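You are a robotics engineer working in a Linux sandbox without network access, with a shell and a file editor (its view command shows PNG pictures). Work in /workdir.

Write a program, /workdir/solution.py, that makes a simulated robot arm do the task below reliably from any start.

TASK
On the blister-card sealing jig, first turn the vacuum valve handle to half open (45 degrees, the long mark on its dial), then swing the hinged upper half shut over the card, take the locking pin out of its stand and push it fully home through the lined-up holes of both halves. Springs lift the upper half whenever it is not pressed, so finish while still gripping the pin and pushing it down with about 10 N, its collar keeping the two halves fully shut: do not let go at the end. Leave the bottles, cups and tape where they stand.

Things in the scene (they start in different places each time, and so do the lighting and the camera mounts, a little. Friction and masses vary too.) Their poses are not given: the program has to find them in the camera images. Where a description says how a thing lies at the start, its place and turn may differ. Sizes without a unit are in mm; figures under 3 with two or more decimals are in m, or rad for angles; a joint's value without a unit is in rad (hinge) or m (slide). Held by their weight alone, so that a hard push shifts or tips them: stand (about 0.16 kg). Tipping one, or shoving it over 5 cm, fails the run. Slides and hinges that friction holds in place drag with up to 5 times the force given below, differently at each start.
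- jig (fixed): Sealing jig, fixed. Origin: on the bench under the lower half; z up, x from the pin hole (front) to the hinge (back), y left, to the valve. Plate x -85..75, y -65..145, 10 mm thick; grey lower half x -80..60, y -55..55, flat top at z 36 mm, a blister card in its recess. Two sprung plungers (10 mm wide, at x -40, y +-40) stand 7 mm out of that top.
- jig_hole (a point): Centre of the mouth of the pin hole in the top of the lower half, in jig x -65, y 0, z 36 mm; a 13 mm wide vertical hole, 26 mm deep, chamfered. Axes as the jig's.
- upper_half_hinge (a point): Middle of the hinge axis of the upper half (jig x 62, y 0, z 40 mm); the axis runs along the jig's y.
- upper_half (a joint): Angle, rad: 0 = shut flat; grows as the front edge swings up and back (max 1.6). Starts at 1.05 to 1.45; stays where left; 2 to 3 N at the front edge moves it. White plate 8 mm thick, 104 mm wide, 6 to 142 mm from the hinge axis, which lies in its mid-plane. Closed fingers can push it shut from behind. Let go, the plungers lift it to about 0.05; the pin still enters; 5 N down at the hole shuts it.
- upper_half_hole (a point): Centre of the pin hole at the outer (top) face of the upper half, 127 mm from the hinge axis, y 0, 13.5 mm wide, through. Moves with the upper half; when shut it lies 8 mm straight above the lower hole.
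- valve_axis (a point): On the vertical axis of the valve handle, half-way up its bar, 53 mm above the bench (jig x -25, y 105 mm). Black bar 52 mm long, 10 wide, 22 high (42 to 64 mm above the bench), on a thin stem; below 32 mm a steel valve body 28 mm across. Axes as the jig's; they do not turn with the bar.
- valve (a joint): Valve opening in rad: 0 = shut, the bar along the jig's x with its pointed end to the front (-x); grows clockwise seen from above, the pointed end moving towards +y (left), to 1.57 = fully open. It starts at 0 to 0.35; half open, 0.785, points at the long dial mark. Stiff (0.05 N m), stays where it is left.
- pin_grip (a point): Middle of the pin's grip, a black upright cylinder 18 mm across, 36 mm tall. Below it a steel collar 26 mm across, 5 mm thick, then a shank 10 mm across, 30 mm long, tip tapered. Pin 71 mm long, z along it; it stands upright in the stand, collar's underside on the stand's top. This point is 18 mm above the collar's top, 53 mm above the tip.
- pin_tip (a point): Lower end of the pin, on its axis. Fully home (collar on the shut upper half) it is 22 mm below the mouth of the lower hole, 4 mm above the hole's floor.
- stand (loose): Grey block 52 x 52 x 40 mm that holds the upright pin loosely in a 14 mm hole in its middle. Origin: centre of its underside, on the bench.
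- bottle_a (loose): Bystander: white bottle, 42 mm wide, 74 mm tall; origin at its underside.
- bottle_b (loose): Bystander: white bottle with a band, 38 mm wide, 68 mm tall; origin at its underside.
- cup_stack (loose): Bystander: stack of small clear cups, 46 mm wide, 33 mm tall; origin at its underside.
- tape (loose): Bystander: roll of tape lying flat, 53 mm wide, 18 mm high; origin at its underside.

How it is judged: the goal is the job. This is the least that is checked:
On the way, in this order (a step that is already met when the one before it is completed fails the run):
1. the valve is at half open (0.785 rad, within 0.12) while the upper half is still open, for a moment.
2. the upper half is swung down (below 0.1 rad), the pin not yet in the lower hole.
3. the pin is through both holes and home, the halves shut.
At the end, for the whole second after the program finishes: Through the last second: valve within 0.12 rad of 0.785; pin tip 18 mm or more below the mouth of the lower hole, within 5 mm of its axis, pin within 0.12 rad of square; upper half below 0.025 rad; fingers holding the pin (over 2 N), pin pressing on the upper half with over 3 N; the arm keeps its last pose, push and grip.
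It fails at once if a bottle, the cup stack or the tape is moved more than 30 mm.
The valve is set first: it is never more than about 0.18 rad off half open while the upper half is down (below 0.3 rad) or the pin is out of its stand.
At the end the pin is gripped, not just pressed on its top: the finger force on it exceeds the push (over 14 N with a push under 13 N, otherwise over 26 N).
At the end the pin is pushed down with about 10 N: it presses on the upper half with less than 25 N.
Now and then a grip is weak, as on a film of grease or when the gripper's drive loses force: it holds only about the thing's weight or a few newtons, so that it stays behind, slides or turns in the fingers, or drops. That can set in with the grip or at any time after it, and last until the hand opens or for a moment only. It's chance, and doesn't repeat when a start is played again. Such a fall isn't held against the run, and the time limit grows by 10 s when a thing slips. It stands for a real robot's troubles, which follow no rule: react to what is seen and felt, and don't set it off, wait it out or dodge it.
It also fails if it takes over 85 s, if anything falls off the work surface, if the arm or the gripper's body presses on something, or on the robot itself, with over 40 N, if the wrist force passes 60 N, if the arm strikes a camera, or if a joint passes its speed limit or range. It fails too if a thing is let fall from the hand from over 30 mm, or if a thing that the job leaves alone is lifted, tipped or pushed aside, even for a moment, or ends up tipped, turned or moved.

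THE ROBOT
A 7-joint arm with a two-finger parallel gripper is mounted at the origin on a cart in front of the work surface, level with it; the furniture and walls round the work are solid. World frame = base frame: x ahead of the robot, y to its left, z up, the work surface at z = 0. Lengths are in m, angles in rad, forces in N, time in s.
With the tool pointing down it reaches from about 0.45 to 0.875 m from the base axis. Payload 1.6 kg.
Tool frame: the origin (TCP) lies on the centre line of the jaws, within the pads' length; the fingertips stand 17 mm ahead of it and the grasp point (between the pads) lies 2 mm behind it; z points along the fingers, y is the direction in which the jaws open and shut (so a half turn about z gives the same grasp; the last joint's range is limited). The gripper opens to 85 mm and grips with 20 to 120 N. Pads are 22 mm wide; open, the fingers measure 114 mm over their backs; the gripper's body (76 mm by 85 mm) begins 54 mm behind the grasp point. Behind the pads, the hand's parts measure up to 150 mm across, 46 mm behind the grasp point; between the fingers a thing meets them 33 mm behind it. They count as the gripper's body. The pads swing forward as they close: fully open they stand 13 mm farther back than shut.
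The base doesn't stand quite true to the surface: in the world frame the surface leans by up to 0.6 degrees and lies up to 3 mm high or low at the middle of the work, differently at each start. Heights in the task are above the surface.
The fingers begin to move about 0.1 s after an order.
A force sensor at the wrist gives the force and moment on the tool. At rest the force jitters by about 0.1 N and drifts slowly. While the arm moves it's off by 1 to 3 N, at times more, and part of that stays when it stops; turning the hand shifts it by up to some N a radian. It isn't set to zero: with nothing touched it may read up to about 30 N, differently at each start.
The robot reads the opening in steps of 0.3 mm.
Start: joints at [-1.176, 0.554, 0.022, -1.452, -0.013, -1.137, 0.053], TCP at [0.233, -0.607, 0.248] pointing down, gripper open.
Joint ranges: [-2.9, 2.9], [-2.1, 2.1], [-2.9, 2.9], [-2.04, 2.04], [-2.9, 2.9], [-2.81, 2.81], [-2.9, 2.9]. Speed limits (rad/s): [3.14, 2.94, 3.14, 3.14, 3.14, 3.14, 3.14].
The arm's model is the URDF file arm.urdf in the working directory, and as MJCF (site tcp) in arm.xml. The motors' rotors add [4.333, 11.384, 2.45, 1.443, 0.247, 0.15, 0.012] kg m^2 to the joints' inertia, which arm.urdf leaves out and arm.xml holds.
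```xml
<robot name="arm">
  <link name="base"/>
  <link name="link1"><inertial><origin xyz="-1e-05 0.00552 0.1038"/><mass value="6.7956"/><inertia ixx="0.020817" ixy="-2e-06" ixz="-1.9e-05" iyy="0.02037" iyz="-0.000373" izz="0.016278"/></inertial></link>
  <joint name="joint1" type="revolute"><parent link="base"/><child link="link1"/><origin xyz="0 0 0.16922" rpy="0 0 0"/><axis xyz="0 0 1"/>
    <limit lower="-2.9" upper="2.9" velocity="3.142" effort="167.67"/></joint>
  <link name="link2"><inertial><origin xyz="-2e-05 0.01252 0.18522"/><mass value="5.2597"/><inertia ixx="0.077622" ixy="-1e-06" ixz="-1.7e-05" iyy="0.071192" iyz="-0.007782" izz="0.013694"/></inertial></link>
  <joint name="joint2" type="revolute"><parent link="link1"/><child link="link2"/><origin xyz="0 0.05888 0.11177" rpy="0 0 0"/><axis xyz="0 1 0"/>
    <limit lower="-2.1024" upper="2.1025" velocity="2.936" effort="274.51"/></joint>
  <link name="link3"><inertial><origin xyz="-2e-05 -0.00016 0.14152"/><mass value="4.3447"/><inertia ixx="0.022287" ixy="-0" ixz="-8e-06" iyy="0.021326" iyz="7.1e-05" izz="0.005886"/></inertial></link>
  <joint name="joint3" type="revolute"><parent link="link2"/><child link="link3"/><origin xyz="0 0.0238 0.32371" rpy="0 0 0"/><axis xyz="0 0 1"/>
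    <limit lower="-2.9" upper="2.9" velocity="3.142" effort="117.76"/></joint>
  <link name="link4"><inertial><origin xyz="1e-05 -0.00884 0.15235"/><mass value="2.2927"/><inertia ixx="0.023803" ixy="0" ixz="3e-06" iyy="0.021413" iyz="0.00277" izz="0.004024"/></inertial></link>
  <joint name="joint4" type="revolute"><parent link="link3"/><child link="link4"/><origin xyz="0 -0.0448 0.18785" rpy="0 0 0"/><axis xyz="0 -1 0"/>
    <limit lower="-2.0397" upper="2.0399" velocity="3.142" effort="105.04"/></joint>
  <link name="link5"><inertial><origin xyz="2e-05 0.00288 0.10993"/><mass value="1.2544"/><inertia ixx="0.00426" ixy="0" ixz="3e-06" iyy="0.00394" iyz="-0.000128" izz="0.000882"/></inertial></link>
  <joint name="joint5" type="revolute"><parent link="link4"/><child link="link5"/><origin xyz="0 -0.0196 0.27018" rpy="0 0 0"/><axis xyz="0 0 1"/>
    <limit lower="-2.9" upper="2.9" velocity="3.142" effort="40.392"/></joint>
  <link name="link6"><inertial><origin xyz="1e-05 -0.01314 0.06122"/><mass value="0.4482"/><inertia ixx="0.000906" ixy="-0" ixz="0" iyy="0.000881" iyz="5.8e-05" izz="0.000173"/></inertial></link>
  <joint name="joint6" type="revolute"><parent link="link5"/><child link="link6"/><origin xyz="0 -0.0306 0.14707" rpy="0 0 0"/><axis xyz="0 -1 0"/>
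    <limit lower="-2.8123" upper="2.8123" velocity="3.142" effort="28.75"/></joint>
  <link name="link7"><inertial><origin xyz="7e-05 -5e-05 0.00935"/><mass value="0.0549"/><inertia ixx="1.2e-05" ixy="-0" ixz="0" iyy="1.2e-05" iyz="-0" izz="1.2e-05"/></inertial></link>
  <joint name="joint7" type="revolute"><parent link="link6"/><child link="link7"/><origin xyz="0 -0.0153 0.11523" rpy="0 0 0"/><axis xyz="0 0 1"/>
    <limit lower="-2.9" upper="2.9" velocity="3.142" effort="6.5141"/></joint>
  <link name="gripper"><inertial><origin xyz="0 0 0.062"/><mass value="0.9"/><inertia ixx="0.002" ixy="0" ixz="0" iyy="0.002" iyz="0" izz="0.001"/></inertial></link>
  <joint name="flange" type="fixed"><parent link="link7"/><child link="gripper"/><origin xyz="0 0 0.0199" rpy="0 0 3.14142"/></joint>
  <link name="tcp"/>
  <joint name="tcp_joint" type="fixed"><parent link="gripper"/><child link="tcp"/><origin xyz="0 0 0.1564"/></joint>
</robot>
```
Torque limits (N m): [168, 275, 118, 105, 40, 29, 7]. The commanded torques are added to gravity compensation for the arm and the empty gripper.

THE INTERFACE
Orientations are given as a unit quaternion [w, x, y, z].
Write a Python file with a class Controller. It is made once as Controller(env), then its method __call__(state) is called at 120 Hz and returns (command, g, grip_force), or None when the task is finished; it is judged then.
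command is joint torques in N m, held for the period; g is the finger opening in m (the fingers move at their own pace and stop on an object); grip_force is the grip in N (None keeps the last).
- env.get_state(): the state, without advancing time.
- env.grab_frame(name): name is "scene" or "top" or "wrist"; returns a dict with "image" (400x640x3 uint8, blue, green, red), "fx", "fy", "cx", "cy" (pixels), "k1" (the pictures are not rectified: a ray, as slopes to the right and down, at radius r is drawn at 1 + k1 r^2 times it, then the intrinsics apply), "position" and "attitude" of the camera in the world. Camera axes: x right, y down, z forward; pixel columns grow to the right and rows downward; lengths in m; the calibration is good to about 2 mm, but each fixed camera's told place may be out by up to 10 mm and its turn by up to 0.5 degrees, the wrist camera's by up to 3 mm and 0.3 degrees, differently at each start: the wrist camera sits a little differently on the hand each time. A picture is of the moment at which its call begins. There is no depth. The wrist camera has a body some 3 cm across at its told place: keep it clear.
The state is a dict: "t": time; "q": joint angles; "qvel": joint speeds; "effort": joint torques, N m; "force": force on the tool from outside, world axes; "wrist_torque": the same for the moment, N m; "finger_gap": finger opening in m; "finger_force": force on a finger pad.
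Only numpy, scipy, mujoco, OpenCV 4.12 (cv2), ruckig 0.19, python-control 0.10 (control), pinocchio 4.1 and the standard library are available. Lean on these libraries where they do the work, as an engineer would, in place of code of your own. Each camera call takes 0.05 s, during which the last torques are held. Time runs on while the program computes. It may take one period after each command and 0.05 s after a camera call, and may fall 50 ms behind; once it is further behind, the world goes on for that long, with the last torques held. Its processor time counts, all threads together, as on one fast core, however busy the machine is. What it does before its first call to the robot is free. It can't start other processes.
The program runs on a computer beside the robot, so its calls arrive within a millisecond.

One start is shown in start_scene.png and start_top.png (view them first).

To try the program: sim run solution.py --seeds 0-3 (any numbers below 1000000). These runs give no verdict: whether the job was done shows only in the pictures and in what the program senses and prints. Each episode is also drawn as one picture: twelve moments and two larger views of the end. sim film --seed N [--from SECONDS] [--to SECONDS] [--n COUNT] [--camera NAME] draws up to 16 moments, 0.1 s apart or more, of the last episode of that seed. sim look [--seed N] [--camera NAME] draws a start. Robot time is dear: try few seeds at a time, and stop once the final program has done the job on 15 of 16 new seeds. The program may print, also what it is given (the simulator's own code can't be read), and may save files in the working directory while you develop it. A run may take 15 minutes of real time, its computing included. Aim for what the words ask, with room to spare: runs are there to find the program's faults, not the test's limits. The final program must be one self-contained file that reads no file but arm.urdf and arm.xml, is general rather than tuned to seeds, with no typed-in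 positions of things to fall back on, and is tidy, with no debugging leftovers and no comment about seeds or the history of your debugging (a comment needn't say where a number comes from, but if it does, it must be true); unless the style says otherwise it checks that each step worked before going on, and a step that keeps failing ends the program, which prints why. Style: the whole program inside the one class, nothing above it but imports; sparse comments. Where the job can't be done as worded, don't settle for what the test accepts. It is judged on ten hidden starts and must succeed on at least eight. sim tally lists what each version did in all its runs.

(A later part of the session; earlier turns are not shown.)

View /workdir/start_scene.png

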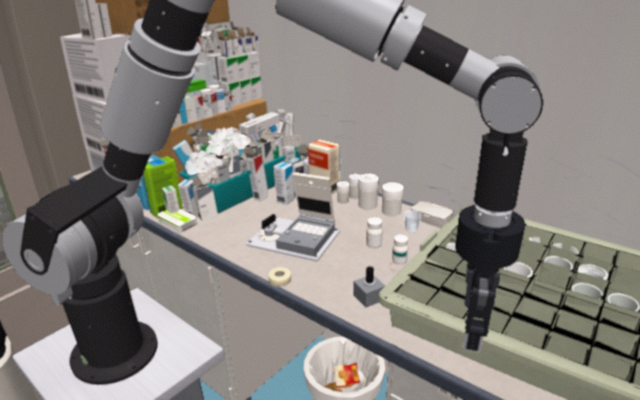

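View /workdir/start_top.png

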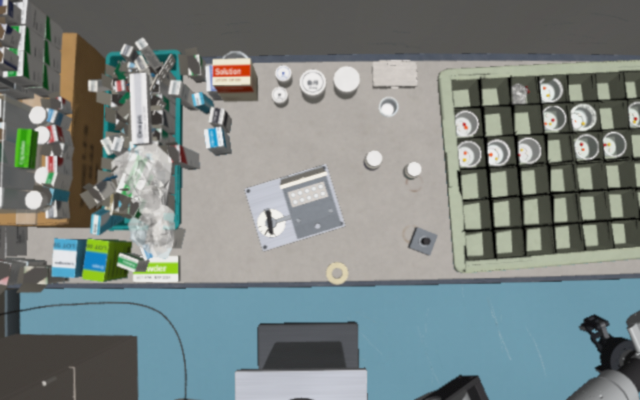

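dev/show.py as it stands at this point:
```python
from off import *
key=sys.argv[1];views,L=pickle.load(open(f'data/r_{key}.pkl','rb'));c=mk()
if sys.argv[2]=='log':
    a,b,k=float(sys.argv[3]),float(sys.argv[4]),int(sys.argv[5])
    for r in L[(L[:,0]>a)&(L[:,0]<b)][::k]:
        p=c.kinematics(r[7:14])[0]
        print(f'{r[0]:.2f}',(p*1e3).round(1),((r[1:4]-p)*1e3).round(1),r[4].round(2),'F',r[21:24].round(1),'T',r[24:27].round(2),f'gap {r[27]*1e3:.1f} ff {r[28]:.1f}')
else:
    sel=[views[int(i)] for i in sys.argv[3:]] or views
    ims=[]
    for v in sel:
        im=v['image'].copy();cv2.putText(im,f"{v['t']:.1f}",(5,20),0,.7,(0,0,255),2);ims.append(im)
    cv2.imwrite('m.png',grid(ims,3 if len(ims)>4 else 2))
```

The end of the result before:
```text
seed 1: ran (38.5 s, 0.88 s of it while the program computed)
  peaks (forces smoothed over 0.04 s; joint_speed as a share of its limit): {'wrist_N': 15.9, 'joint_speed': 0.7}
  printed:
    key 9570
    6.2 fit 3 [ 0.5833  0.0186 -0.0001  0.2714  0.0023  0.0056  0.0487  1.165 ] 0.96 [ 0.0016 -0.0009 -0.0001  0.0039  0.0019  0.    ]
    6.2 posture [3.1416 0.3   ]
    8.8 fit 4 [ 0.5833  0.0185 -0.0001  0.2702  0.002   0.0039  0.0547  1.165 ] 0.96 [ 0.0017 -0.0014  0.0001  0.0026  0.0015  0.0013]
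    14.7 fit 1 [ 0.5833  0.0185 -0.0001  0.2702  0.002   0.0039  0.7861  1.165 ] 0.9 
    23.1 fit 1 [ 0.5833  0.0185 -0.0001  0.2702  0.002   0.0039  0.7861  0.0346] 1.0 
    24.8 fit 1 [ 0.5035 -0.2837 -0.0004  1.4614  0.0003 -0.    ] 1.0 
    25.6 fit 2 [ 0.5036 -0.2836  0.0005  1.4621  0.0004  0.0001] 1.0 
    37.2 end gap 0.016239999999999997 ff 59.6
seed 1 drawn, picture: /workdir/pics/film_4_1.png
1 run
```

View /workdir/pics/film_4_1.png

```bash
cd /workdir; python dev/show.py 9570 log 9.5 22.5 15; echo;  python dev/show.py 9570 log 26 38 15; python dev/show.py 9570 im
```

View /workdir/m.png

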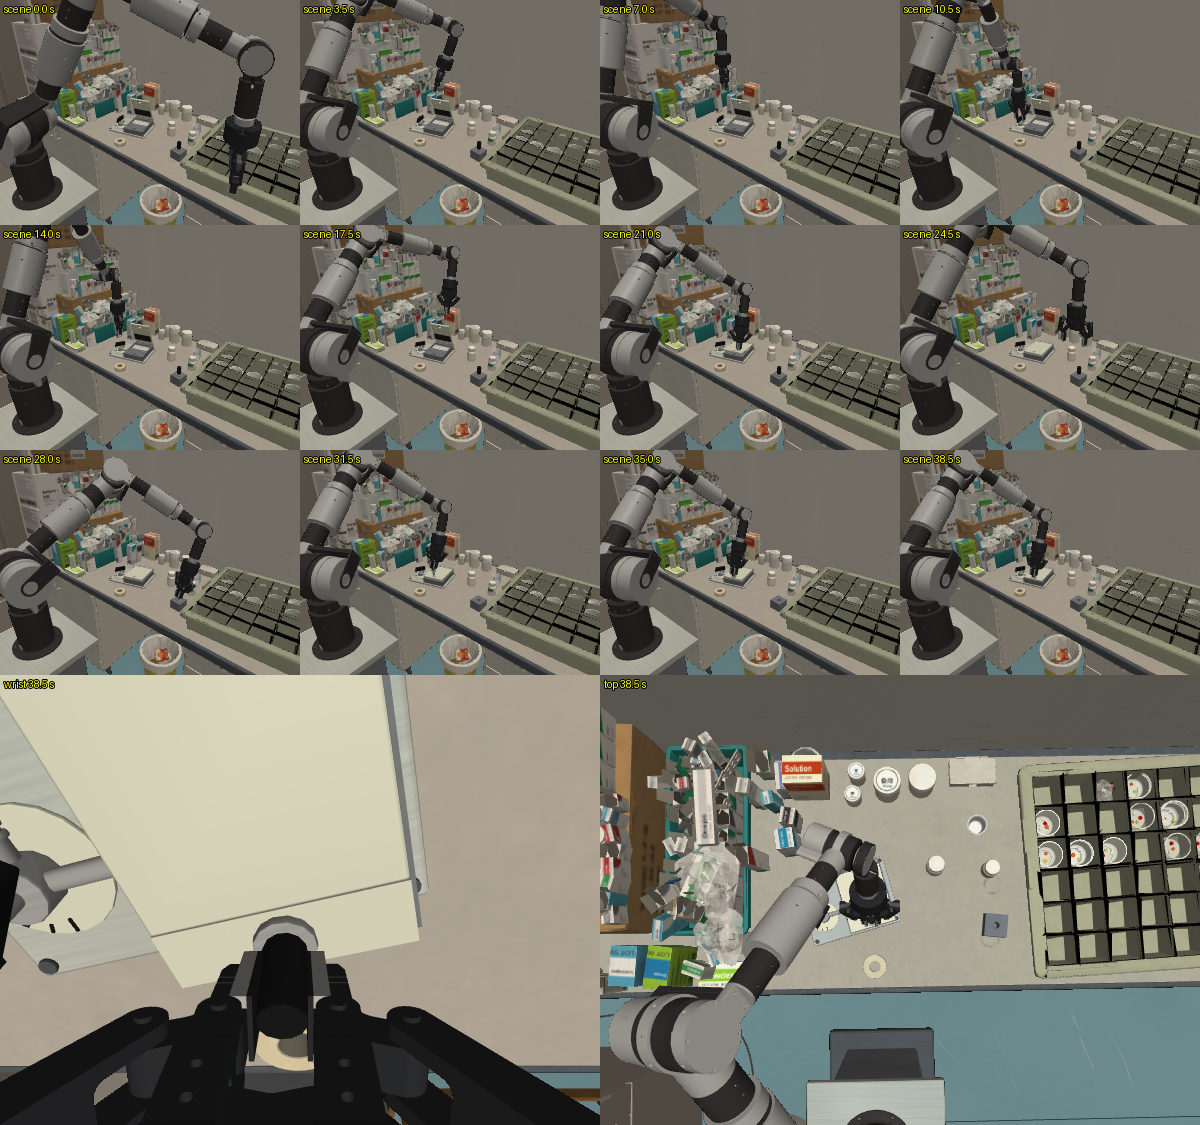

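```text
9.51 [531.8 112.8 135.2] [-0.  -0.  -0.2] 3.36 F [-1.9 -8.  -3.4] T [-0.04 -0.06  0.12] gap 36.1 ff 0.0
9.63 [531.7 112.6 131.6] [ 0.   0.1 -0.3] 3.36 F [-2.  -7.9 -3.5] T [-0.05 -0.05  0.13] gap 36.1 ff 0.0
9.76 [531.6 112.7 123.5] [ 0.1  0.1 -0.6] 3.36 F [-1.7 -7.9 -3.3] T [-0.05 -0.05  0.14] gap 36.1 ff 0.0
9.88 [531.6 112.8 111.1] [ 0.   0.  -0.9] 3.36 F [-1.6 -8.1 -3.7] T [-0.03 -0.05  0.12] gap 36.1 ff 0.0
10.01 [531.6 112.8  96.4] [ 0.   0.1 -1. ] 3.36 F [-1.5 -7.8 -3.7] T [-0.04 -0.06  0.13] gap 36.1 ff 0.0
10.13 [531.5 112.8  82.1] [-0.   0.  -0.9] 3.36 F [-1.2 -8.1 -3.7] T [-0.06 -0.05  0.13] gap 36.1 ff 0.0
10.26 [531.5 112.8  70.9] [-0.   0.1 -0.6] 3.36 F [-1.3 -8.2 -3.5] T [-0.05 -0.07  0.14] gap 36.1 ff 0.0
10.38 [531.5 112.9  64.4] [-0.1  0.1 -0.3] 3.36 F [-1.5 -8.1 -4. ] T [-0.04 -0.05  0.12] gap 36.1 ff 0.0
10.51 [531.5 112.9  62.4] [-0.1  0.  -0.1] 3.36 F [-1.2 -7.8 -3.8] T [-0.05 -0.05  0.12] gap 36.1 ff 0.0
10.63 [531.5 112.9  62.3] [-0.1  0.  -0.1] 3.36 F [-1.4 -7.7 -3.8] T [-0.04 -0.05  0.12] gap 36.1 ff 0.0
10.76 [531.4 112.9  62.3] [ 0.  0. -0.] 3.36 F [-1.6 -7.9 -3.8] T [-0.03 -0.05  0.14] gap 36.1 ff 0.0
10.88 [531.4 113.   62.3] [ 0. -0. -0.] 3.36 F [-1.3 -7.9 -3.7] T [-0.05 -0.04  0.14] gap 36.1 ff 0.0
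11.01 [531.4 112.9  62.3] [-0. -0. -0.] 3.36 F [-1.5 -7.8 -3.9] T [-0.03 -0.06  0.13] gap 22.7 ff 0.0
11.13 [531.4 113.   62.3] [-0.  -0.1 -0.1] 3.36 F [-5.7 -6.1 11.7] T [0.28 0.8  0.07] gap 8.7 ff 63.8
11.26 [531.4 113.   62.3] [-0.2 -0.1 -0.1] 3.36 F [-3.9 -6.3  9.9] T [0.25 0.43 0.07] gap 8.7 ff 63.6
11.38 [531.4 113.   62.3] [-0.3 -0.1 -0.1] 3.36 F [-2.8 -6.5  9.1] T [0.24 0.21 0.07] gap 8.7 ff 63.5
11.51 [531.4 113.   62.3] [-0.3 -0.1 -0.1] 3.36 F [-2.2 -7.2  9.3] T [0.1  0.1  0.06] gap 8.7 ff 63.6
11.63 [531.3 113.   62.3] [-0.3 -0.1 -0.1] 3.34 F [-2.6 -6.7 10. ] T [0.21 0.12 0.22] gap 8.7 ff 63.6
11.76 [531.3 113.   62.3] [-0.2 -0.1 -0.1] 3.29 F [-1.8 -6.4 10. ] T [0.22 0.03 0.21] gap 8.7 ff 63.6
11.88 [531.3 113.   62.3] [-0.2 -0.1 -0.1] 3.2 F [-2.3 -5.3 10.7] T [ 0.3  -0.    0.22] gap 8.7 ff 63.6
12.01 [531.3 113.   62.3] [-0.2  0.  -0.1] 3.1 F [-1.4 -5.6 10.2] T [0.37 0.03 0.21] gap 8.7 ff 63.6
12.13 [531.3 113.1  62.3] [-0.2  0.1 -0.1] 2.99 F [-1.2 -5.9  9.9] T [ 0.09 -0.14  0.21] gap 8.7 ff 63.6
12.26 [531.3 113.1  62.3] [-0.2  0.1 -0.1] 2.87 F [-0.7 -6.   9.9] T [-0.08 -0.23  0.2 ] gap 8.7 ff 63.6
12.38 [531.3 113.1  62.3] [-0.2  0.1 -0.1] 2.77 F [-0.4 -6.   9.3] T [-0.02 -0.24  0.18] gap 8.7 ff 63.5
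12.51 [531.3 113.2  62.3] [-0.2  0.1 -0.1] 2.69 F [-0.3 -6.4 10.2] T [-0.21 -0.35  0.19] gap 8.7 ff 63.5
12.63 [531.3 113.2  62.3] [-0.2  0.  -0.1] 2.64 F [ 0.1 -6.3  9.7] T [-0.2  -0.36  0.18] gap 8.7 ff 63.5
12.76 [531.3 113.2  62.3] [-0.2  0.  -0.1] 2.63 F [ 0.1 -6.2  9.3] T [-0.2  -0.37  0.17] gap 8.7 ff 63.5
12.88 [531.3 113.2  62.3] [-0.2  0.  -0.1] 2.63 F [ 0.2 -6.3  9.3] T [-0.19 -0.38  0.18] gap 8.7 ff 63.5
13.01 [531.3 113.2  62.3] [-0.2  0.  -0.1] 2.63 F [-0.  -6.7 10.4] T [-0.26 -0.36  0.16] gap 8.7 ff 63.6
13.13 [531.3 113.2  62.3] [-0.2  0.  -0.1] 2.63 F [-0.  -7.4 12.5] T [-0.39 -0.37  0.14] gap 8.7 ff 63.8
13.26 [529.9 113.   61.6] [1.2 0.3 0.7] 2.63 F [-1.9 -6.  -3.8] T [-0.08 -0.04  0.09] gap 21.8 ff 0.0
13.38 [529.9 113.   61.6] [1.2 0.3 0.7] 2.63 F [-1.8 -6.1 -3.7] T [-0.07 -0.03  0.1 ] gap 35.8 ff 0.0
13.51 [530.2 113.   61.9] [1.  0.2 0.8] 2.63 F [-1.9 -6.3 -4.2] T [-0.07 -0.04  0.09] gap 36.1 ff 0.0
13.63 [531.  113.2  70.3] [ 0.2 -0.1  1. ] 2.63 F [-1.6 -6.8 -5.1] T [-0.09 -0.05  0.09] gap 36.1 ff 0.0
13.76 [531.3 113.3  90.5] [ 0.1 -0.3  1.6] 2.63 F [-1.3 -6.6 -4.2] T [-0.08 -0.04  0.08] gap 36.1 ff 0.0
13.88 [531.5 113.2 114.6] [ 0.1 -0.3  1.6] 2.63 F [-1.4 -7.3 -3.5] T [-0.09 -0.03  0.08] gap 36.1 ff 0.0
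14.01 [531.6 112.9 131.1] [ 0.1 -0.1  0.8] 2.63 F [-1.5 -6.9 -3.3] T [-0.09 -0.03  0.08] gap 36.1 ff 0.0
14.13 [531.5 112.8 135.1] [ 0.2 -0.   0.2] 2.63 F [-2.1 -6.4 -4.1] T [-0.07 -0.03  0.1 ] gap 36.1 ff 0.0
14.26 [531.6 112.8 135.2] [0.1 0.  0. ] 2.63 F [-1.8 -6.5 -3.9] T [-0.08 -0.03  0.1 ] gap 37.5 ff 0.0
14.38 [531.6 112.7 135.2] [0.1 0.1 0. ] 2.63 F [-1.9 -6.4 -4. ] T [-0.08 -0.05  0.11] gap 55.4 ff 0.0
14.51 [531.7 112.7 135.3] [-0.  0. -0.] 2.63 F [-1.9 -6.2 -4.2] T [-0.08 -0.03  0.1 ] gap 73.1 ff 0.0
14.63 [531.7 112.7 135.3] [-0.  0. -0.] 2.63 F [-1.8 -6.6 -4.2] T [-0.07 -0.03  0.1 ] gap 84.8 ff 0.0
14.87 [531.6 112.7 135.6] [0.1 0.1 0.2] 2.63 F [-2.2 -6.6 -5. ] T [-0.09 -0.04  0.11] gap 85.1 ff 0.0
14.99 [531.9 112.8 148.3] [-0.2 -0.   1.2] 2.63 F [-1.8 -6.8 -4.7] T [-0.08 -0.05  0.11] gap 85.1 ff 0.0
15.12 [531.9 112.7 179.7] [-0.2  0.1  2.5] 2.63 F [-2.4 -6.5 -4.8] T [-0.09 -0.04  0.09] gap 85.1 ff 0.0
15.24 [531.8 112.7 217.6] [-0.1  0.1  2.5] 2.63 F [-1.7 -6.6 -3.7] T [-0.08 -0.04  0.1 ] gap 85.1 ff 0.0
15.37 [531.6 112.8 243.5] [ 0.1 -0.   1.3] 2.63 F [-1.4 -7.1 -2.5] T [-0.06 -0.03  0.09] gap 85.1 ff 0.0
15.49 [531.6 112.8 249.9] [0.1 0.  0.1] 2.63 F [-1.6 -6.7 -3.8] T [-0.1  -0.04  0.07] gap 85.1 ff 0.0
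15.62 [531.8 112.5 250.1] [ 0.2 -0.  -0.1] 2.62 F [-2.  -6.6 -4.4] T [-0.08 -0.05  0.1 ] gap 83.7 ff 0.0
15.74 [533.8 110.6 250.4] [ 0.2 -0.1 -0.4] 2.57 F [-2.2 -5.6 -4.6] T [-0.09 -0.01  0.09] gap 66.9 ff 0.0
15.87 [538.2 106.5 250.1] [ 0.5 -0.6 -0.1] 2.47 F [-2.4 -6.6 -3.9] T [-0.07  0.    0.08] gap 48.7 ff 0.0
15.99 [545.5  99.2 250. ] [ 0.7 -0.8 -0. ] 2.3 F [-2.1 -6.2 -4.1] T [-0.07  0.02  0.07] gap 29.1 ff 0.0
16.12 [555.9  89.1 249.9] [ 0.6 -0.9  0.1] 2.06 F [-2.3 -6.1 -5.1] T [-0.04  0.03  0.04] gap 9.2 ff 0.0
16.24 [568.2  76.7 250. ] [ 0.7 -0.7  0. ] 1.79 F [-1.2 -3.3 -4.7] T [-0.02  0.04  0.02] gap 0.0 ff 0.0
16.37 [581.5  63.4 250. ] [ 0.8 -0.8  0. ] 1.48 F [-0.8 -4.5 -4.5] T [ 0.01  0.01 -0.03] gap 0.0 ff 0.0
16.49 [595.1  49.9 250. ] [ 0.8 -0.8  0. ] 1.17 F [-0.1 -4.6 -4.6] T [ 0.04 -0.01 -0.05] gap 0.0 ff 0.0
16.62 [607.7  37.3 250. ] [ 0.8 -0.7 -0. ] 0.88 F [ 2.  -4.9 -4.6] T [ 0.05 -0.07 -0.06] gap 0.0 ff 0.0
16.74 [618.6  26.8 250.1] [ 0.7 -0.8 -0.1] 0.64 F [ 1.9 -4.1 -4.3] T [ 0.05 -0.13 -0.08] gap 0.0 ff 0.0
16.87 [626.9  18.5 250.1] [ 0.5 -0.7 -0.1] 0.46 F [ 2.6 -5.5 -5.4] T [ 0.03 -0.15 -0.07] gap 0.0 ff 0.0
16.99 [632.4  13.1 250.1] [ 0.3 -0.5 -0.1] 0.34 F [ 2.1 -5.8 -4.2] T [ 0.01 -0.17 -0.09] gap 0.0 ff 0.0
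17.12 [635.1  10.5 250.1] [ 0.1 -0.2 -0.1] 0.28 F [ 2.5 -5.7 -5. ] T [ 0.   -0.19 -0.07] gap 0.0 ff 0.0
17.24 [635.7   9.8 250. ] [-0.  -0.1 -0. ] 0.27 F [ 2.4 -5.4 -4.8] T [ 0.   -0.19 -0.07] gap 0.0 ff 0.0
17.37 [635.7   9.8 248.9] [ 0.  -0.1 -0.6] 0.27 F [ 2.5 -5.8 -4.3] T [ 0.01 -0.17 -0.08] gap 0.0 ff 0.0
17.49 [635.7   9.5 236.8] [-0.   0.2 -1.3] 0.27 F [ 2.7 -6.1 -4.1] T [-0.01 -0.17 -0.08] gap 0.0 ff 0.0
17.62 [635.7   9.6 214.1] [-0.   0.1 -1.8] 0.27 F [ 1.9 -5.4 -5. ] T [ 0.02 -0.17 -0.09] gap 0.0 ff 0.0
17.74 [635.7   9.6 190.6] [-0.   0.1 -1.5] 0.27 F [ 2.1 -4.6 -5.3] T [ 0.01 -0.19 -0.08] gap 0.0 ff 0.0
17.87 [635.7   9.5 177. ] [-0.   0.1 -0.7] 0.27 F [ 3.  -5.7 -5.2] T [ 0.01 -0.2  -0.08] gap 0.0 ff 0.0
17.99 [635.8   9.5 174.9] [-0.1  0.2 -0.3] 0.27 F [ 2.3 -5.7 -4.7] T [ 0.01 -0.17 -0.07] gap 0.0 ff 0.0
18.12 [635.7   9.5 174.7] [-0.1  0.2 -0.1] 0.27 F [ 2.4 -5.9 -4.6] T [ 0.02 -0.17 -0.07] gap 0.0 ff 0.0
18.24 [635.7   9.6 174.7] [-0.   0.1 -0.1] 0.27 F [ 2.4 -5.8 -4.5] T [ 0.02 -0.18 -0.09] gap 0.0 ff 0.0
18.37 [635.5   9.5 174.5] [0.1 0.1 0. ] 0.27 F [ 2.5 -5.9 -4.4] T [ 0.01 -0.17 -0.08] gap 0.0 ff 0.0
18.49 [635.    9.4 174.2] [0.  0.1 0.3] 0.27 F [ 2.1 -5.8 -4.5] T [ 0.01 -0.19 -0.09] gap 0.0 ff 0.0
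18.62 [633.8   9.2 174. ] [-0.1 -0.1  0.2] 0.27 F [ 2.6 -5.6 -4.7] T [ 0.   -0.18 -0.08] gap 0.0 ff 0.0
18.74 [631.7   9.  173.6] [-0.2 -0.5  0.1] 0.27 F [ 2.4 -6.  -4.6] T [ 0.   -0.17 -0.09] gap 0.0 ff 0.0
18.87 [628.4   7.9 172.9] [-0.3 -0.3  0. ] 0.27 F [ 2.6 -6.  -4.2] T [ 0.   -0.19 -0.09] gap 0.0 ff 0.0
18.99 [624.1   6.6 171.8] [-0.3 -0.2 -0.1] 0.27 F [ 2.5 -5.7 -4.8] T [-0.   -0.19 -0.08] gap 0.0 ff 0.0
19.12 [618.6   5.  170.1] [-0.4 -0.2 -0.1] 0.27 F [ 2.3 -6.  -5. ] T [ 0.   -0.18 -0.08] gap 0.0 ff 0.0
19.24 [613.1   3.5 167.8] [-1.3 -0.4 -0.3] 0.27 F [ 6.6 -4.2 -2.5] T [ 0.24 -0.67 -0.11] gap 0.0 ff 2.2
19.37 [605.7   1.4 164.2] [-1.3 -0.4 -0.1] 0.27 F [ 7.4 -4.4 -4.6] T [ 0.32 -0.98 -0.11] gap 0.0 ff 2.2
19.49 [597.9  -0.7 159.7] [-1.3 -0.4  0. ] 0.27 F [ 8.1 -4.1 -5.9] T [ 0.36 -1.3  -0.09] gap 0.0 ff 2.1
19.62 [589.4  -3.  154.5] [-1.  -0.3 -0.2] 0.27 F [ 7.7 -4.2 -5.3] T [ 0.28 -1.27 -0.07] gap 0.0 ff 2.1
19.74 [580.9  -5.4 148.2] [-0.6 -0.1 -0.5] 0.27 F [ 7.7 -3.9 -4.8] T [ 0.42 -1.14 -0.14] gap -0.0 ff 2.1
19.87 [572.8  -7.8 140.8] [-0.4  0.1 -0.6] 0.27 F [ 7.9 -3.7 -4.5] T [ 0.39 -1.1  -0.14] gap -0.0 ff 2.0
19.99 [565.8  -9.7 132.6] [-0.6 -0.  -0.8] 0.27 F [ 7.6 -4.3 -4. ] T [ 0.29 -1.12 -0.11] gap -0.0 ff 2.0
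20.12 [559.3 -11.4 123.5] [-0.5 -0.  -0.7] 0.27 F [ 7.8 -4.1 -3.7] T [ 0.23 -1.1  -0.07] gap -0.0 ff 2.0
20.24 [553.7 -12.9 114.2] [-0.3  0.  -0.7] 0.27 F [ 7.9 -4.4 -3.2] T [ 0.18 -1.05 -0.03] gap -0.0 ff 2.0
20.37 [549.2 -14.1 104.9] [-0.2  0.  -0.7] 0.27 F [ 7.8 -5.2 -2.5] T [ 0.12 -1.   -0.04] gap -0.0 ff 2.0
20.49 [546.  -15.   96.8] [-0.   0.  -0.6] 0.27 F [ 7.4 -5.5 -2.2] T [ 0.02 -0.92 -0.02] gap -0.0 ff 2.2
20.62 [543.7 -15.6  89.9] [ 0.   0.  -0.5] 0.27 F [ 6.7 -6.3 -1.7] T [-0.04 -0.87 -0.02] gap -0.0 ff 2.2
20.74 [542.1 -16.   83.8] [ 0.1  0.  -0.4] 0.27 F [ 6.7 -6.1 -1.1] T [-0.07 -0.84 -0.01] gap -0.0 ff 2.2
20.87 [541.  -16.3  78.5] [ 0.   0.  -0.3] 0.27 F [ 6.7 -6.4 -1.3] T [-0.08 -0.79 -0.  ] gap -0.0 ff 2.2
20.99 [540.3 -16.5  74.3] [ 0.   0.  -0.3] 0.27 F [ 7.  -5.9 -1. ] T [-0.08 -0.75  0.  ] gap -0.0 ff 2.2
21.12 [539.8 -16.6  71. ] [-0.   0.  -0.2] 0.27 F [ 6.7 -6.  -0.8] T [-0.1  -0.75 -0.  ] gap -0.0 ff 2.2
21.24 [539.6 -16.6  68.9] [-0.1  0.  -0.3] 0.27 F [ 7.1 -5.8  0.9] T [-0.06 -0.68 -0.02] gap -0.0 ff 3.0
21.37 [539.5 -16.7  67.5] [-0.1  0.  -0.3] 0.27 F [ 7.1 -5.8  1.6] T [-0.09 -0.66 -0.02] gap -0.0 ff 3.3
21.49 [539.4 -16.7  66.8] [-0.1  0.  -0.2] 0.27 F [ 7.1 -5.5  2. ] T [-0.05 -0.7  -0.01] gap -0.0 ff 3.4
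21.62 [539.4 -16.7  66.6] [-0.1  0.  -0.1] 0.27 F [ 7.4 -5.3  2.2] T [-0.03 -0.74 -0.02] gap -0.0 ff 3.4
21.74 [539.4 -16.7  66.5] [-0.1  0.  -0.1] 0.27 F [ 7.4 -5.5  2.1] T [-0.05 -0.76 -0.01] gap -0.0 ff 3.4
21.87 [539.4 -16.7  66.5] [-0.1  0.  -0. ] 0.27 F [ 7.6 -5.5  2.3] T [-0.03 -0.77 -0.01] gap -0.0 ff 3.4
21.99 [538.5 -16.3  69.3] [ 0.9 -0.4  1.3] 0.27 F [ 2.2 -5.8 -5.7] T [ 0.02 -0.2  -0.08] gap 0.0 ff 0.0
22.12 [538.2 -16.5  85. ] [ 1.2 -0.2  1.9] 0.27 F [ 2.8 -5.3 -5.6] T [ 0.01 -0.18 -0.09] gap 0.0 ff 0.0
22.24 [538.8 -16.6 103. ] [ 0.5 -0.1  1.3] 0.27 F [ 3.  -5.5 -3.9] T [ 0.01 -0.17 -0.08] gap 0.0 ff 0.0
22.37 [539.  -16.7 109.6] [0.3 0.  0.4] 0.27 F [ 2.2 -5.7 -4.3] T [ 0.   -0.16 -0.06] gap 0.0 ff 0.0
22.49 [539.4 -15.1 112.1] [0.2 0.2 0.4] 0.27 F [ 2.1 -6.7 -4.9] T [-0.01 -0.21 -0.08] gap 0.0 ff 0.0

26.01 [ 503.5 -283.3  118.1] [ 0.1 -0.1 -0.7] -0.49 F [ 2.7 -7.8 -5.1] T [-0.16 -0.2  -0.03] gap 51.2 ff 0.0
26.13 [ 503.9 -283.5  115.7] [ 0.1 -0.1 -0.2] -0.49 F [ 2.5 -7.9 -4.8] T [-0.13 -0.16 -0.05] gap 40.0 ff 0.0
26.26 [ 503.8 -283.4  115.6] [ 0.2 -0.1 -0.1] -0.49 F [ 2.6 -7.7 -4.9] T [-0.14 -0.18 -0.05] gap 40.0 ff 0.0
26.38 [ 503.9 -283.6  115.4] [ 0.1  0.  -0.1] -0.49 F [ 2.3 -7.8 -4.5] T [-0.13 -0.17 -0.04] gap 40.0 ff 0.0
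26.51 [ 504.5 -283.7  111.9] [-0.5  0.1 -0.4] -0.49 F [ 2.5 -7.5 -4.8] T [-0.13 -0.18 -0.03] gap 40.0 ff 0.0
26.63 [ 504.2 -283.7  103.3] [-0.2  0.1 -0.7] -0.49 F [ 2.5 -7.7 -4.4] T [-0.12 -0.17 -0.05] gap 40.0 ff 0.0
26.76 [ 504.1 -283.7   91.3] [-0.1  0.1 -0.9] -0.49 F [ 2.6 -7.7 -4.4] T [-0.15 -0.18 -0.05] gap 40.0 ff 0.0
26.88 [ 504.  -283.6   79.7] [-0.   0.1 -0.7] -0.49 F [ 2.5 -7.3 -4.8] T [-0.15 -0.2  -0.05] gap 40.0 ff 0.0
27.01 [ 504.1 -283.6   72.1] [-0.1  0.  -0.4] -0.49 F [ 2.7 -7.4 -4.9] T [-0.14 -0.2  -0.05] gap 40.0 ff 0.0
27.13 [ 504.1 -283.6   69.8] [-0.1  0.1 -0.2] -0.49 F [ 2.8 -7.8 -4.7] T [-0.15 -0.19 -0.04] gap 40.0 ff 0.0
27.26 [ 504.  -283.6   69.7] [ 0.   0.  -0.2] -0.49 F [ 2.6 -7.9 -4.7] T [-0.13 -0.18 -0.05] gap 40.0 ff 0.0
27.38 [ 503.9 -283.6   69.6] [ 0.1  0.  -0.1] -0.49 F [ 2.8 -7.8 -4.6] T [-0.14 -0.19 -0.04] gap 40.0 ff 0.0
27.51 [ 504.  -283.6   69.6] [ 0.  0. -0.] -0.49 F [ 2.8 -7.9 -4.6] T [-0.13 -0.18 -0.04] gap 40.0 ff 0.0
27.63 [ 504.  -283.6   69.5] [-0. -0.  0.] -0.49 F [ 2.6 -7.7 -4.8] T [-0.14 -0.18 -0.04] gap 25.5 ff 0.0
27.76 [ 504.1 -283.6   69.7] [-0.1  0.  -0.1] -0.49 F [ 4.  -7.8  5.7] T [ 0.12  0.16 -0.06] gap 16.2 ff 59.2
27.88 [ 504.1 -283.6   69.7] [-0.1  0.  -0.1] -0.49 F [ 4.2 -7.7  5.2] T [ 0.09  0.13 -0.06] gap 16.2 ff 59.2
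28.01 [ 504.1 -283.6   69.7] [-0.1  0.  -0.1] -0.49 F [ 4.  -7.7  5.3] T [ 0.07  0.14 -0.08] gap 16.2 ff 59.2
28.13 [ 504.1 -283.6   69.7] [-0.1  0.  -0.1] -0.49 F [ 4.  -7.8  5.2] T [ 0.07  0.13 -0.07] gap 16.2 ff 59.2
28.26 [ 504.4 -283.6   70.8] [-0.4 -0.   1. ] -0.49 F [ 2.9 -7.9 -6.1] T [-0.18 -0.28 -0.06] gap 16.2 ff 58.5
28.38 [ 503.7 -283.4   80. ] [ 0.3 -0.1  1.5] -0.49 F [ 2.5 -8.4 -6.2] T [-0.17 -0.22 -0.04] gap 16.2 ff 58.5
28.51 [ 503.9 -283.6   96.4] [ 0.1 -0.   1.5] -0.49 F [ 3.6 -7.5 -5. ] T [-0.15 -0.22 -0.05] gap 16.2 ff 58.5
28.63 [ 504.  -283.5  115.1] [ 0.  -0.   1.4] -0.49 F [ 2.2 -8.2 -5.6] T [-0.17 -0.23 -0.04] gap 16.2 ff 58.5
28.76 [ 504.  -283.5  130.5] [-0.  -0.1  0.9] -0.49 F [ 2.7 -7.7 -4.7] T [-0.15 -0.22 -0.04] gap 16.2 ff 58.5
28.88 [ 504.  -283.5  138.6] [ 0.  -0.1  0.3] -0.49 F [ 2.8 -7.7 -4.8] T [-0.15 -0.2  -0.04] gap 16.2 ff 58.5
29.01 [ 504.  -283.5  139.8] [ 0.  -0.1  0.2] -0.49 F [ 2.8 -7.3 -5.8] T [-0.16 -0.21 -0.04] gap 16.2 ff 58.5
29.13 [ 504.  -283.5  139.9] [ 0.  -0.1  0.1] -0.49 F [ 2.7 -7.4 -5.9] T [-0.13 -0.22 -0.05] gap 16.2 ff 58.5
29.31 [ 504.2 -282.3  140.3] [-0.   0.7 -0.3] -0.49 F [ 2.3 -9.1 -5.5] T [-0.25 -0.22 -0.01] gap 16.2 ff 58.5
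29.43 [ 505.  -266.4  140.4] [ 0.1  1.8 -0.4] -0.46 F [ 2.6 -8.8 -5.7] T [-0.27 -0.21 -0.01] gap 16.2 ff 58.5
29.56 [ 507.2 -229.2  140.2] [ 0.2  3.2 -0.2] -0.39 F [ 3.8 -8.7 -6. ] T [-0.23 -0.22 -0.01] gap 16.2 ff 58.5
29.68 [ 510.5 -174.4  140.1] [ 0.1  4.2 -0.1] -0.3 F [ 3.2 -7.5 -6.7] T [-0.16 -0.22 -0.04] gap 16.2 ff 58.5
29.81 [ 514.1 -112.4  140. ] [0.1 4.2 0. ] -0.19 F [ 2.3 -6.3 -6.1] T [-0.07 -0.24 -0.08] gap 16.2 ff 58.5
29.93 [517.3 -56.7 140. ] [0.2 3.5 0. ] -0.09 F [ 3.4 -6.  -6. ] T [ 0.01 -0.25 -0.12] gap 16.2 ff 58.5
30.06 [519.3 -18.4 140.1] [ 0.3  2.4 -0. ] -0.03 F [ 3.3 -4.9 -5. ] T [ 0.06 -0.25 -0.11] gap 16.2 ff 58.5
30.18 [520.4  -1.3 140. ] [0.2 0.9 0. ] -0.0 F [ 2.3 -4.9 -5.8] T [ 0.04 -0.24 -0.1 ] gap 16.2 ff 58.5
30.31 [520.5   0.9 140. ] [0.2 0.2 0. ] 0.0 F [ 2.6 -6.5 -5.3] T [-0.06 -0.21 -0.05] gap 16.2 ff 58.5
30.43 [520.7   1.7 135.1] [-0.1 -0.5 -0.7] 0.0 F [ 3.5 -6.4 -4.9] T [-0.05 -0.25 -0.06] gap 16.2 ff 58.5
30.56 [520.7   1.7 123.4] [-0.1 -0.5 -0.9] 0.0 F [ 2.9 -6.2 -5.8] T [-0.04 -0.26 -0.08] gap 16.2 ff 58.5
30.68 [520.8   1.6 116.6] [-0.1 -0.4 -0.3] 0.0 F [ 2.7 -6.1 -6. ] T [-0.04 -0.26 -0.06] gap 16.2 ff 58.5
30.81 [520.8   1.4 116.3] [-0.1 -0.2 -0.2] 0.0 F [ 2.6 -6.4 -5.2] T [-0.04 -0.25 -0.08] gap 16.2 ff 58.5
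30.98 [520.7   1.3 116.2] [-0.  -0.1 -0.1] 0.0 F [ 2.8 -6.4 -5.4] T [-0.02 -0.25 -0.08] gap 16.2 ff 58.5
31.11 [520.6   1.2 116.1] [ 0. -0. -0.] 0.0 F [ 2.6 -6.3 -5.7] T [-0.04 -0.24 -0.08] gap 16.2 ff 58.5
31.23 [520.7   1.2 115.6] [-0.  0.  0.] 0.0 F [ 2.6 -6.  -6.4] T [-0.02 -0.27 -0.09] gap 16.2 ff 58.5
31.36 [520.7   1.3 114.4] [-0.  -0.1  0. ] 0.0 F [ 2.6 -6.6 -5.3] T [-0.04 -0.24 -0.06] gap 16.2 ff 58.5
31.48 [520.6   1.3 113.2] [-0.  -0.1 -0. ] 0.0 F [ 2.5 -6.4 -5.3] T [-0.06 -0.24 -0.07] gap 16.2 ff 58.5
31.61 [520.6   1.2 112. ] [-0. -0. -0.] 0.0 F [ 2.4 -6.6 -5.4] T [-0.04 -0.23 -0.07] gap 16.2 ff 58.5
31.73 [520.6   1.2 110.8] [-0.  -0.  -0.1] 0.0 F [ 2.1 -6.5 -5.3] T [-0.04 -0.23 -0.07] gap 16.2 ff 58.5
31.86 [520.6   1.2 109.6] [ 0.  -0.1 -0.1] 0.0 F [ 2.1 -6.5 -5.3] T [-0.03 -0.24 -0.06] gap 16.2 ff 58.5
31.98 [520.6   1.2 108.3] [ 0.  -0.  -0.1] 0.0 F [ 2.6 -6.1 -5.5] T [-0.04 -0.25 -0.07] gap 16.2 ff 58.5
32.11 [520.6   1.2 107.1] [-0.  -0.  -0.1] 0.0 F [ 2.6 -6.4 -5.5] T [-0.03 -0.24 -0.08] gap 16.2 ff 58.5
32.23 [520.6   1.2 105.8] [-0.  -0.  -0.1] 0.0 F [ 2.4 -6.6 -5.3] T [-0.05 -0.26 -0.09] gap 16.2 ff 58.5
32.36 [520.6   1.2 104.6] [ 0.  -0.  -0.1] 0.0 F [ 2.2 -6.3 -5.2] T [-0.03 -0.23 -0.07] gap 16.2 ff 58.5
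32.48 [520.6   1.2 103.4] [ 0.  -0.  -0.1] 0.0 F [ 2.3 -6.2 -5.4] T [-0.04 -0.24 -0.05] gap 16.2 ff 58.5
32.61 [520.6   1.2 102.1] [-0.  -0.  -0.1] 0.0 F [ 2.5 -6.5 -5.3] T [-0.04 -0.26 -0.07] gap 16.2 ff 58.5
32.73 [520.6   1.2 100.9] [ 0.  -0.  -0.1] 0.0 F [ 2.4 -6.7 -5.3] T [-0.03 -0.23 -0.07] gap 16.2 ff 58.5
32.86 [520.6   1.2  99.7] [ 0.  -0.1 -0.1] 0.0 F [ 2.5 -6.5 -5.2] T [-0.04 -0.24 -0.06] gap 16.2 ff 58.5
32.98 [520.6   1.2  98.5] [-0.  -0.  -0.1] 0.0 F [ 2.5 -6.5 -5. ] T [-0.06 -0.25 -0.06] gap 16.2 ff 58.5
33.11 [520.6   1.2  97.3] [-0.  -0.  -0.1] 0.0 F [ 2.3 -6.5 -5.5] T [-0.03 -0.24 -0.06] gap 16.2 ff 58.5
33.23 [520.6   1.2  96. ] [ 0.  -0.  -0.1] 0.0 F [ 2.4 -6.5 -5.2] T [-0.04 -0.25 -0.07] gap 16.2 ff 58.5
33.36 [520.6   1.2  94.8] [-0.  -0.  -0.1] 0.0 F [ 2.5 -6.4 -5.3] T [-0.05 -0.25 -0.08] gap 16.2 ff 58.5
33.48 [520.6   1.1  93.6] [ 0.   0.  -0.1] 0.0 F [ 2.3 -6.5 -5.5] T [-0.05 -0.23 -0.06] gap 16.2 ff 58.5
33.61 [520.6   1.2  92.4] [ 0.   0.  -0.1] 0.0 F [ 2.2 -6.4 -5.4] T [-0.05 -0.23 -0.07] gap 16.2 ff 58.5
33.73 [520.6   1.2  91.1] [-0.   0.  -0.1] 0.0 F [ 2.4 -6.4 -5.5] T [-0.03 -0.25 -0.07] gap 16.2 ff 58.5
33.86 [520.6   1.2  89.9] [ 0.   0.  -0.1] 0.0 F [ 2.6 -6.2 -5.6] T [-0.03 -0.24 -0.06] gap 16.2 ff 58.5
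33.98 [520.6   1.2  88.7] [-0.   0.  -0.1] 0.0 F [ 2.7 -6.6 -5.5] T [-0.06 -0.24 -0.06] gap 16.2 ff 58.5
34.11 [520.6   1.1  87.4] [-0.   0.  -0.1] 0.0 F [ 2.5 -6.5 -5.6] T [-0.04 -0.24 -0.07] gap 16.2 ff 58.5
34.23 [520.6   1.2  86.1] [ 0.   0.  -0.1] 0.0 F [ 2.5 -6.6 -5.3] T [-0.04 -0.24 -0.08] gap 16.2 ff 58.5
34.36 [520.6   1.2  84.9] [ 0.   0.  -0.1] 0.0 F [ 2.5 -6.8 -5.2] T [-0.03 -0.25 -0.08] gap 16.2 ff 58.5
34.48 [520.6   1.1  83.7] [-0.   0.  -0.1] 0.0 F [ 2.6 -6.6 -5.3] T [-0.04 -0.24 -0.07] gap 16.2 ff 58.5
34.61 [520.6   1.2  82.5] [-0.   0.  -0.1] 0.0 F [ 2.5 -6.5 -5.1] T [-0.05 -0.24 -0.07] gap 16.2 ff 58.5
34.73 [520.6   1.2  81.3] [-0.   0.  -0.1] 0.0 F [ 2.5 -6.5 -5.5] T [-0.04 -0.25 -0.08] gap 16.2 ff 58.5
34.86 [520.6   1.2  80. ] [-0.   0.  -0.1] 0.0 F [ 2.8 -6.6 -5.5] T [-0.04 -0.24 -0.08] gap 16.2 ff 58.5
34.98 [520.6   1.2  78.8] [-0.   0.  -0.1] 0.0 F [ 2.7 -6.5 -5.3] T [-0.05 -0.27 -0.08] gap 16.2 ff 58.5
35.11 [520.6   1.2  77.9] [ 0.   0.  -0.2] 0.0 F [ 3.9 -5.9  0.3] T [ 0.04 -0.09 -0.09] gap 16.2 ff 59.0
35.23 [520.5   1.1  77.4] [ 0.1  0.1 -0.3] 0.0 F [ 3.4 -6.3  0.5] T [-0.05 -0.02 -0.06] gap 16.2 ff 59.0
35.36 [520.6   1.1  76.9] [ 0.1  0.1 -0.3] 0.0 F [ 2.7 -6.5  0.6] T [-0.09  0.15 -0.05] gap 16.2 ff 59.0
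35.48 [520.5   1.1  76.4] [ 0.1  0.1 -0.2] 0.0 F [ 2.7 -6.7  1. ] T [-0.1   0.15 -0.04] gap 16.2 ff 59.0
35.61 [520.5   1.1  75.9] [ 0.1  0.1 -0.1] 0.0 F [ 2.4 -6.9  0.9] T [-0.12  0.23 -0.05] gap 16.2 ff 59.0
35.73 [520.5   1.1  75.4] [ 0.1  0.1 -0.1] 0.0 F [ 2.1 -7.   1.1] T [-0.16  0.29 -0.04] gap 16.2 ff 59.0
35.86 [520.5   1.1  75. ] [ 0.1  0.1 -0.1] 0.0 F [ 1.7 -6.9  1.4] T [-0.17  0.35 -0.04] gap 16.2 ff 59.0
35.98 [520.5   1.1  74.7] [ 0.1  0.1 -0.1] 0.0 F [ 1.3 -7.1  1.7] T [-0.22  0.42 -0.02] gap 16.2 ff 59.0
36.11 [520.5   1.1  74.3] [ 0.2  0.1 -0.1] 0.0 F [ 1.2 -7.5  1.7] T [-0.23  0.48 -0.03] gap 16.2 ff 59.0
36.23 [520.5   1.1  73.9] [ 0.1  0.  -0.1] 0.0 F [ 1.3 -7.1  1.9] T [-0.18  0.47 -0.02] gap 16.2 ff 59.0
36.36 [520.6   1.2  73.6] [ 0.1 -0.  -0.1] 0.0 F [ 1.1 -7.   2.3] T [-0.14  0.48 -0.03] gap 16.2 ff 59.1
36.48 [520.6   1.2  73.4] [ 0.  -0.  -0.1] 0.0 F [ 1.  -6.9  2.5] T [-0.1   0.51 -0.03] gap 16.2 ff 59.2
36.61 [520.6   1.2  73.3] [ 0.  -0.  -0.2] 0.0 F [ 1.3 -6.2  4.3] T [ 0.04  0.54 -0.09] gap 16.2 ff 59.4
36.73 [520.6   1.2  73.3] [ 0.  -0.  -0.1] 0.0 F [ 1.4 -6.4  4.6] T [ 0.02  0.56 -0.08] gap 16.2 ff 59.5
36.86 [520.6   1.2  73.3] [ 0.  -0.  -0.1] 0.0 F [ 1.3 -6.3  4.8] T [ 0.04  0.62 -0.07] gap 16.2 ff 59.5
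36.98 [520.6   1.2  73.3] [ 0. -0. -0.] 0.0 F [ 1.3 -6.3  4.9] T [ 0.05  0.61 -0.07] gap 16.2 ff 59.5
37.11 [520.6   1.2  73.2] [0.  0.  0.1] 0.0 F [ 1.4 -5.8  5.5] T [ 0.12  0.61 -0.1 ] gap 16.2 ff 59.6
```

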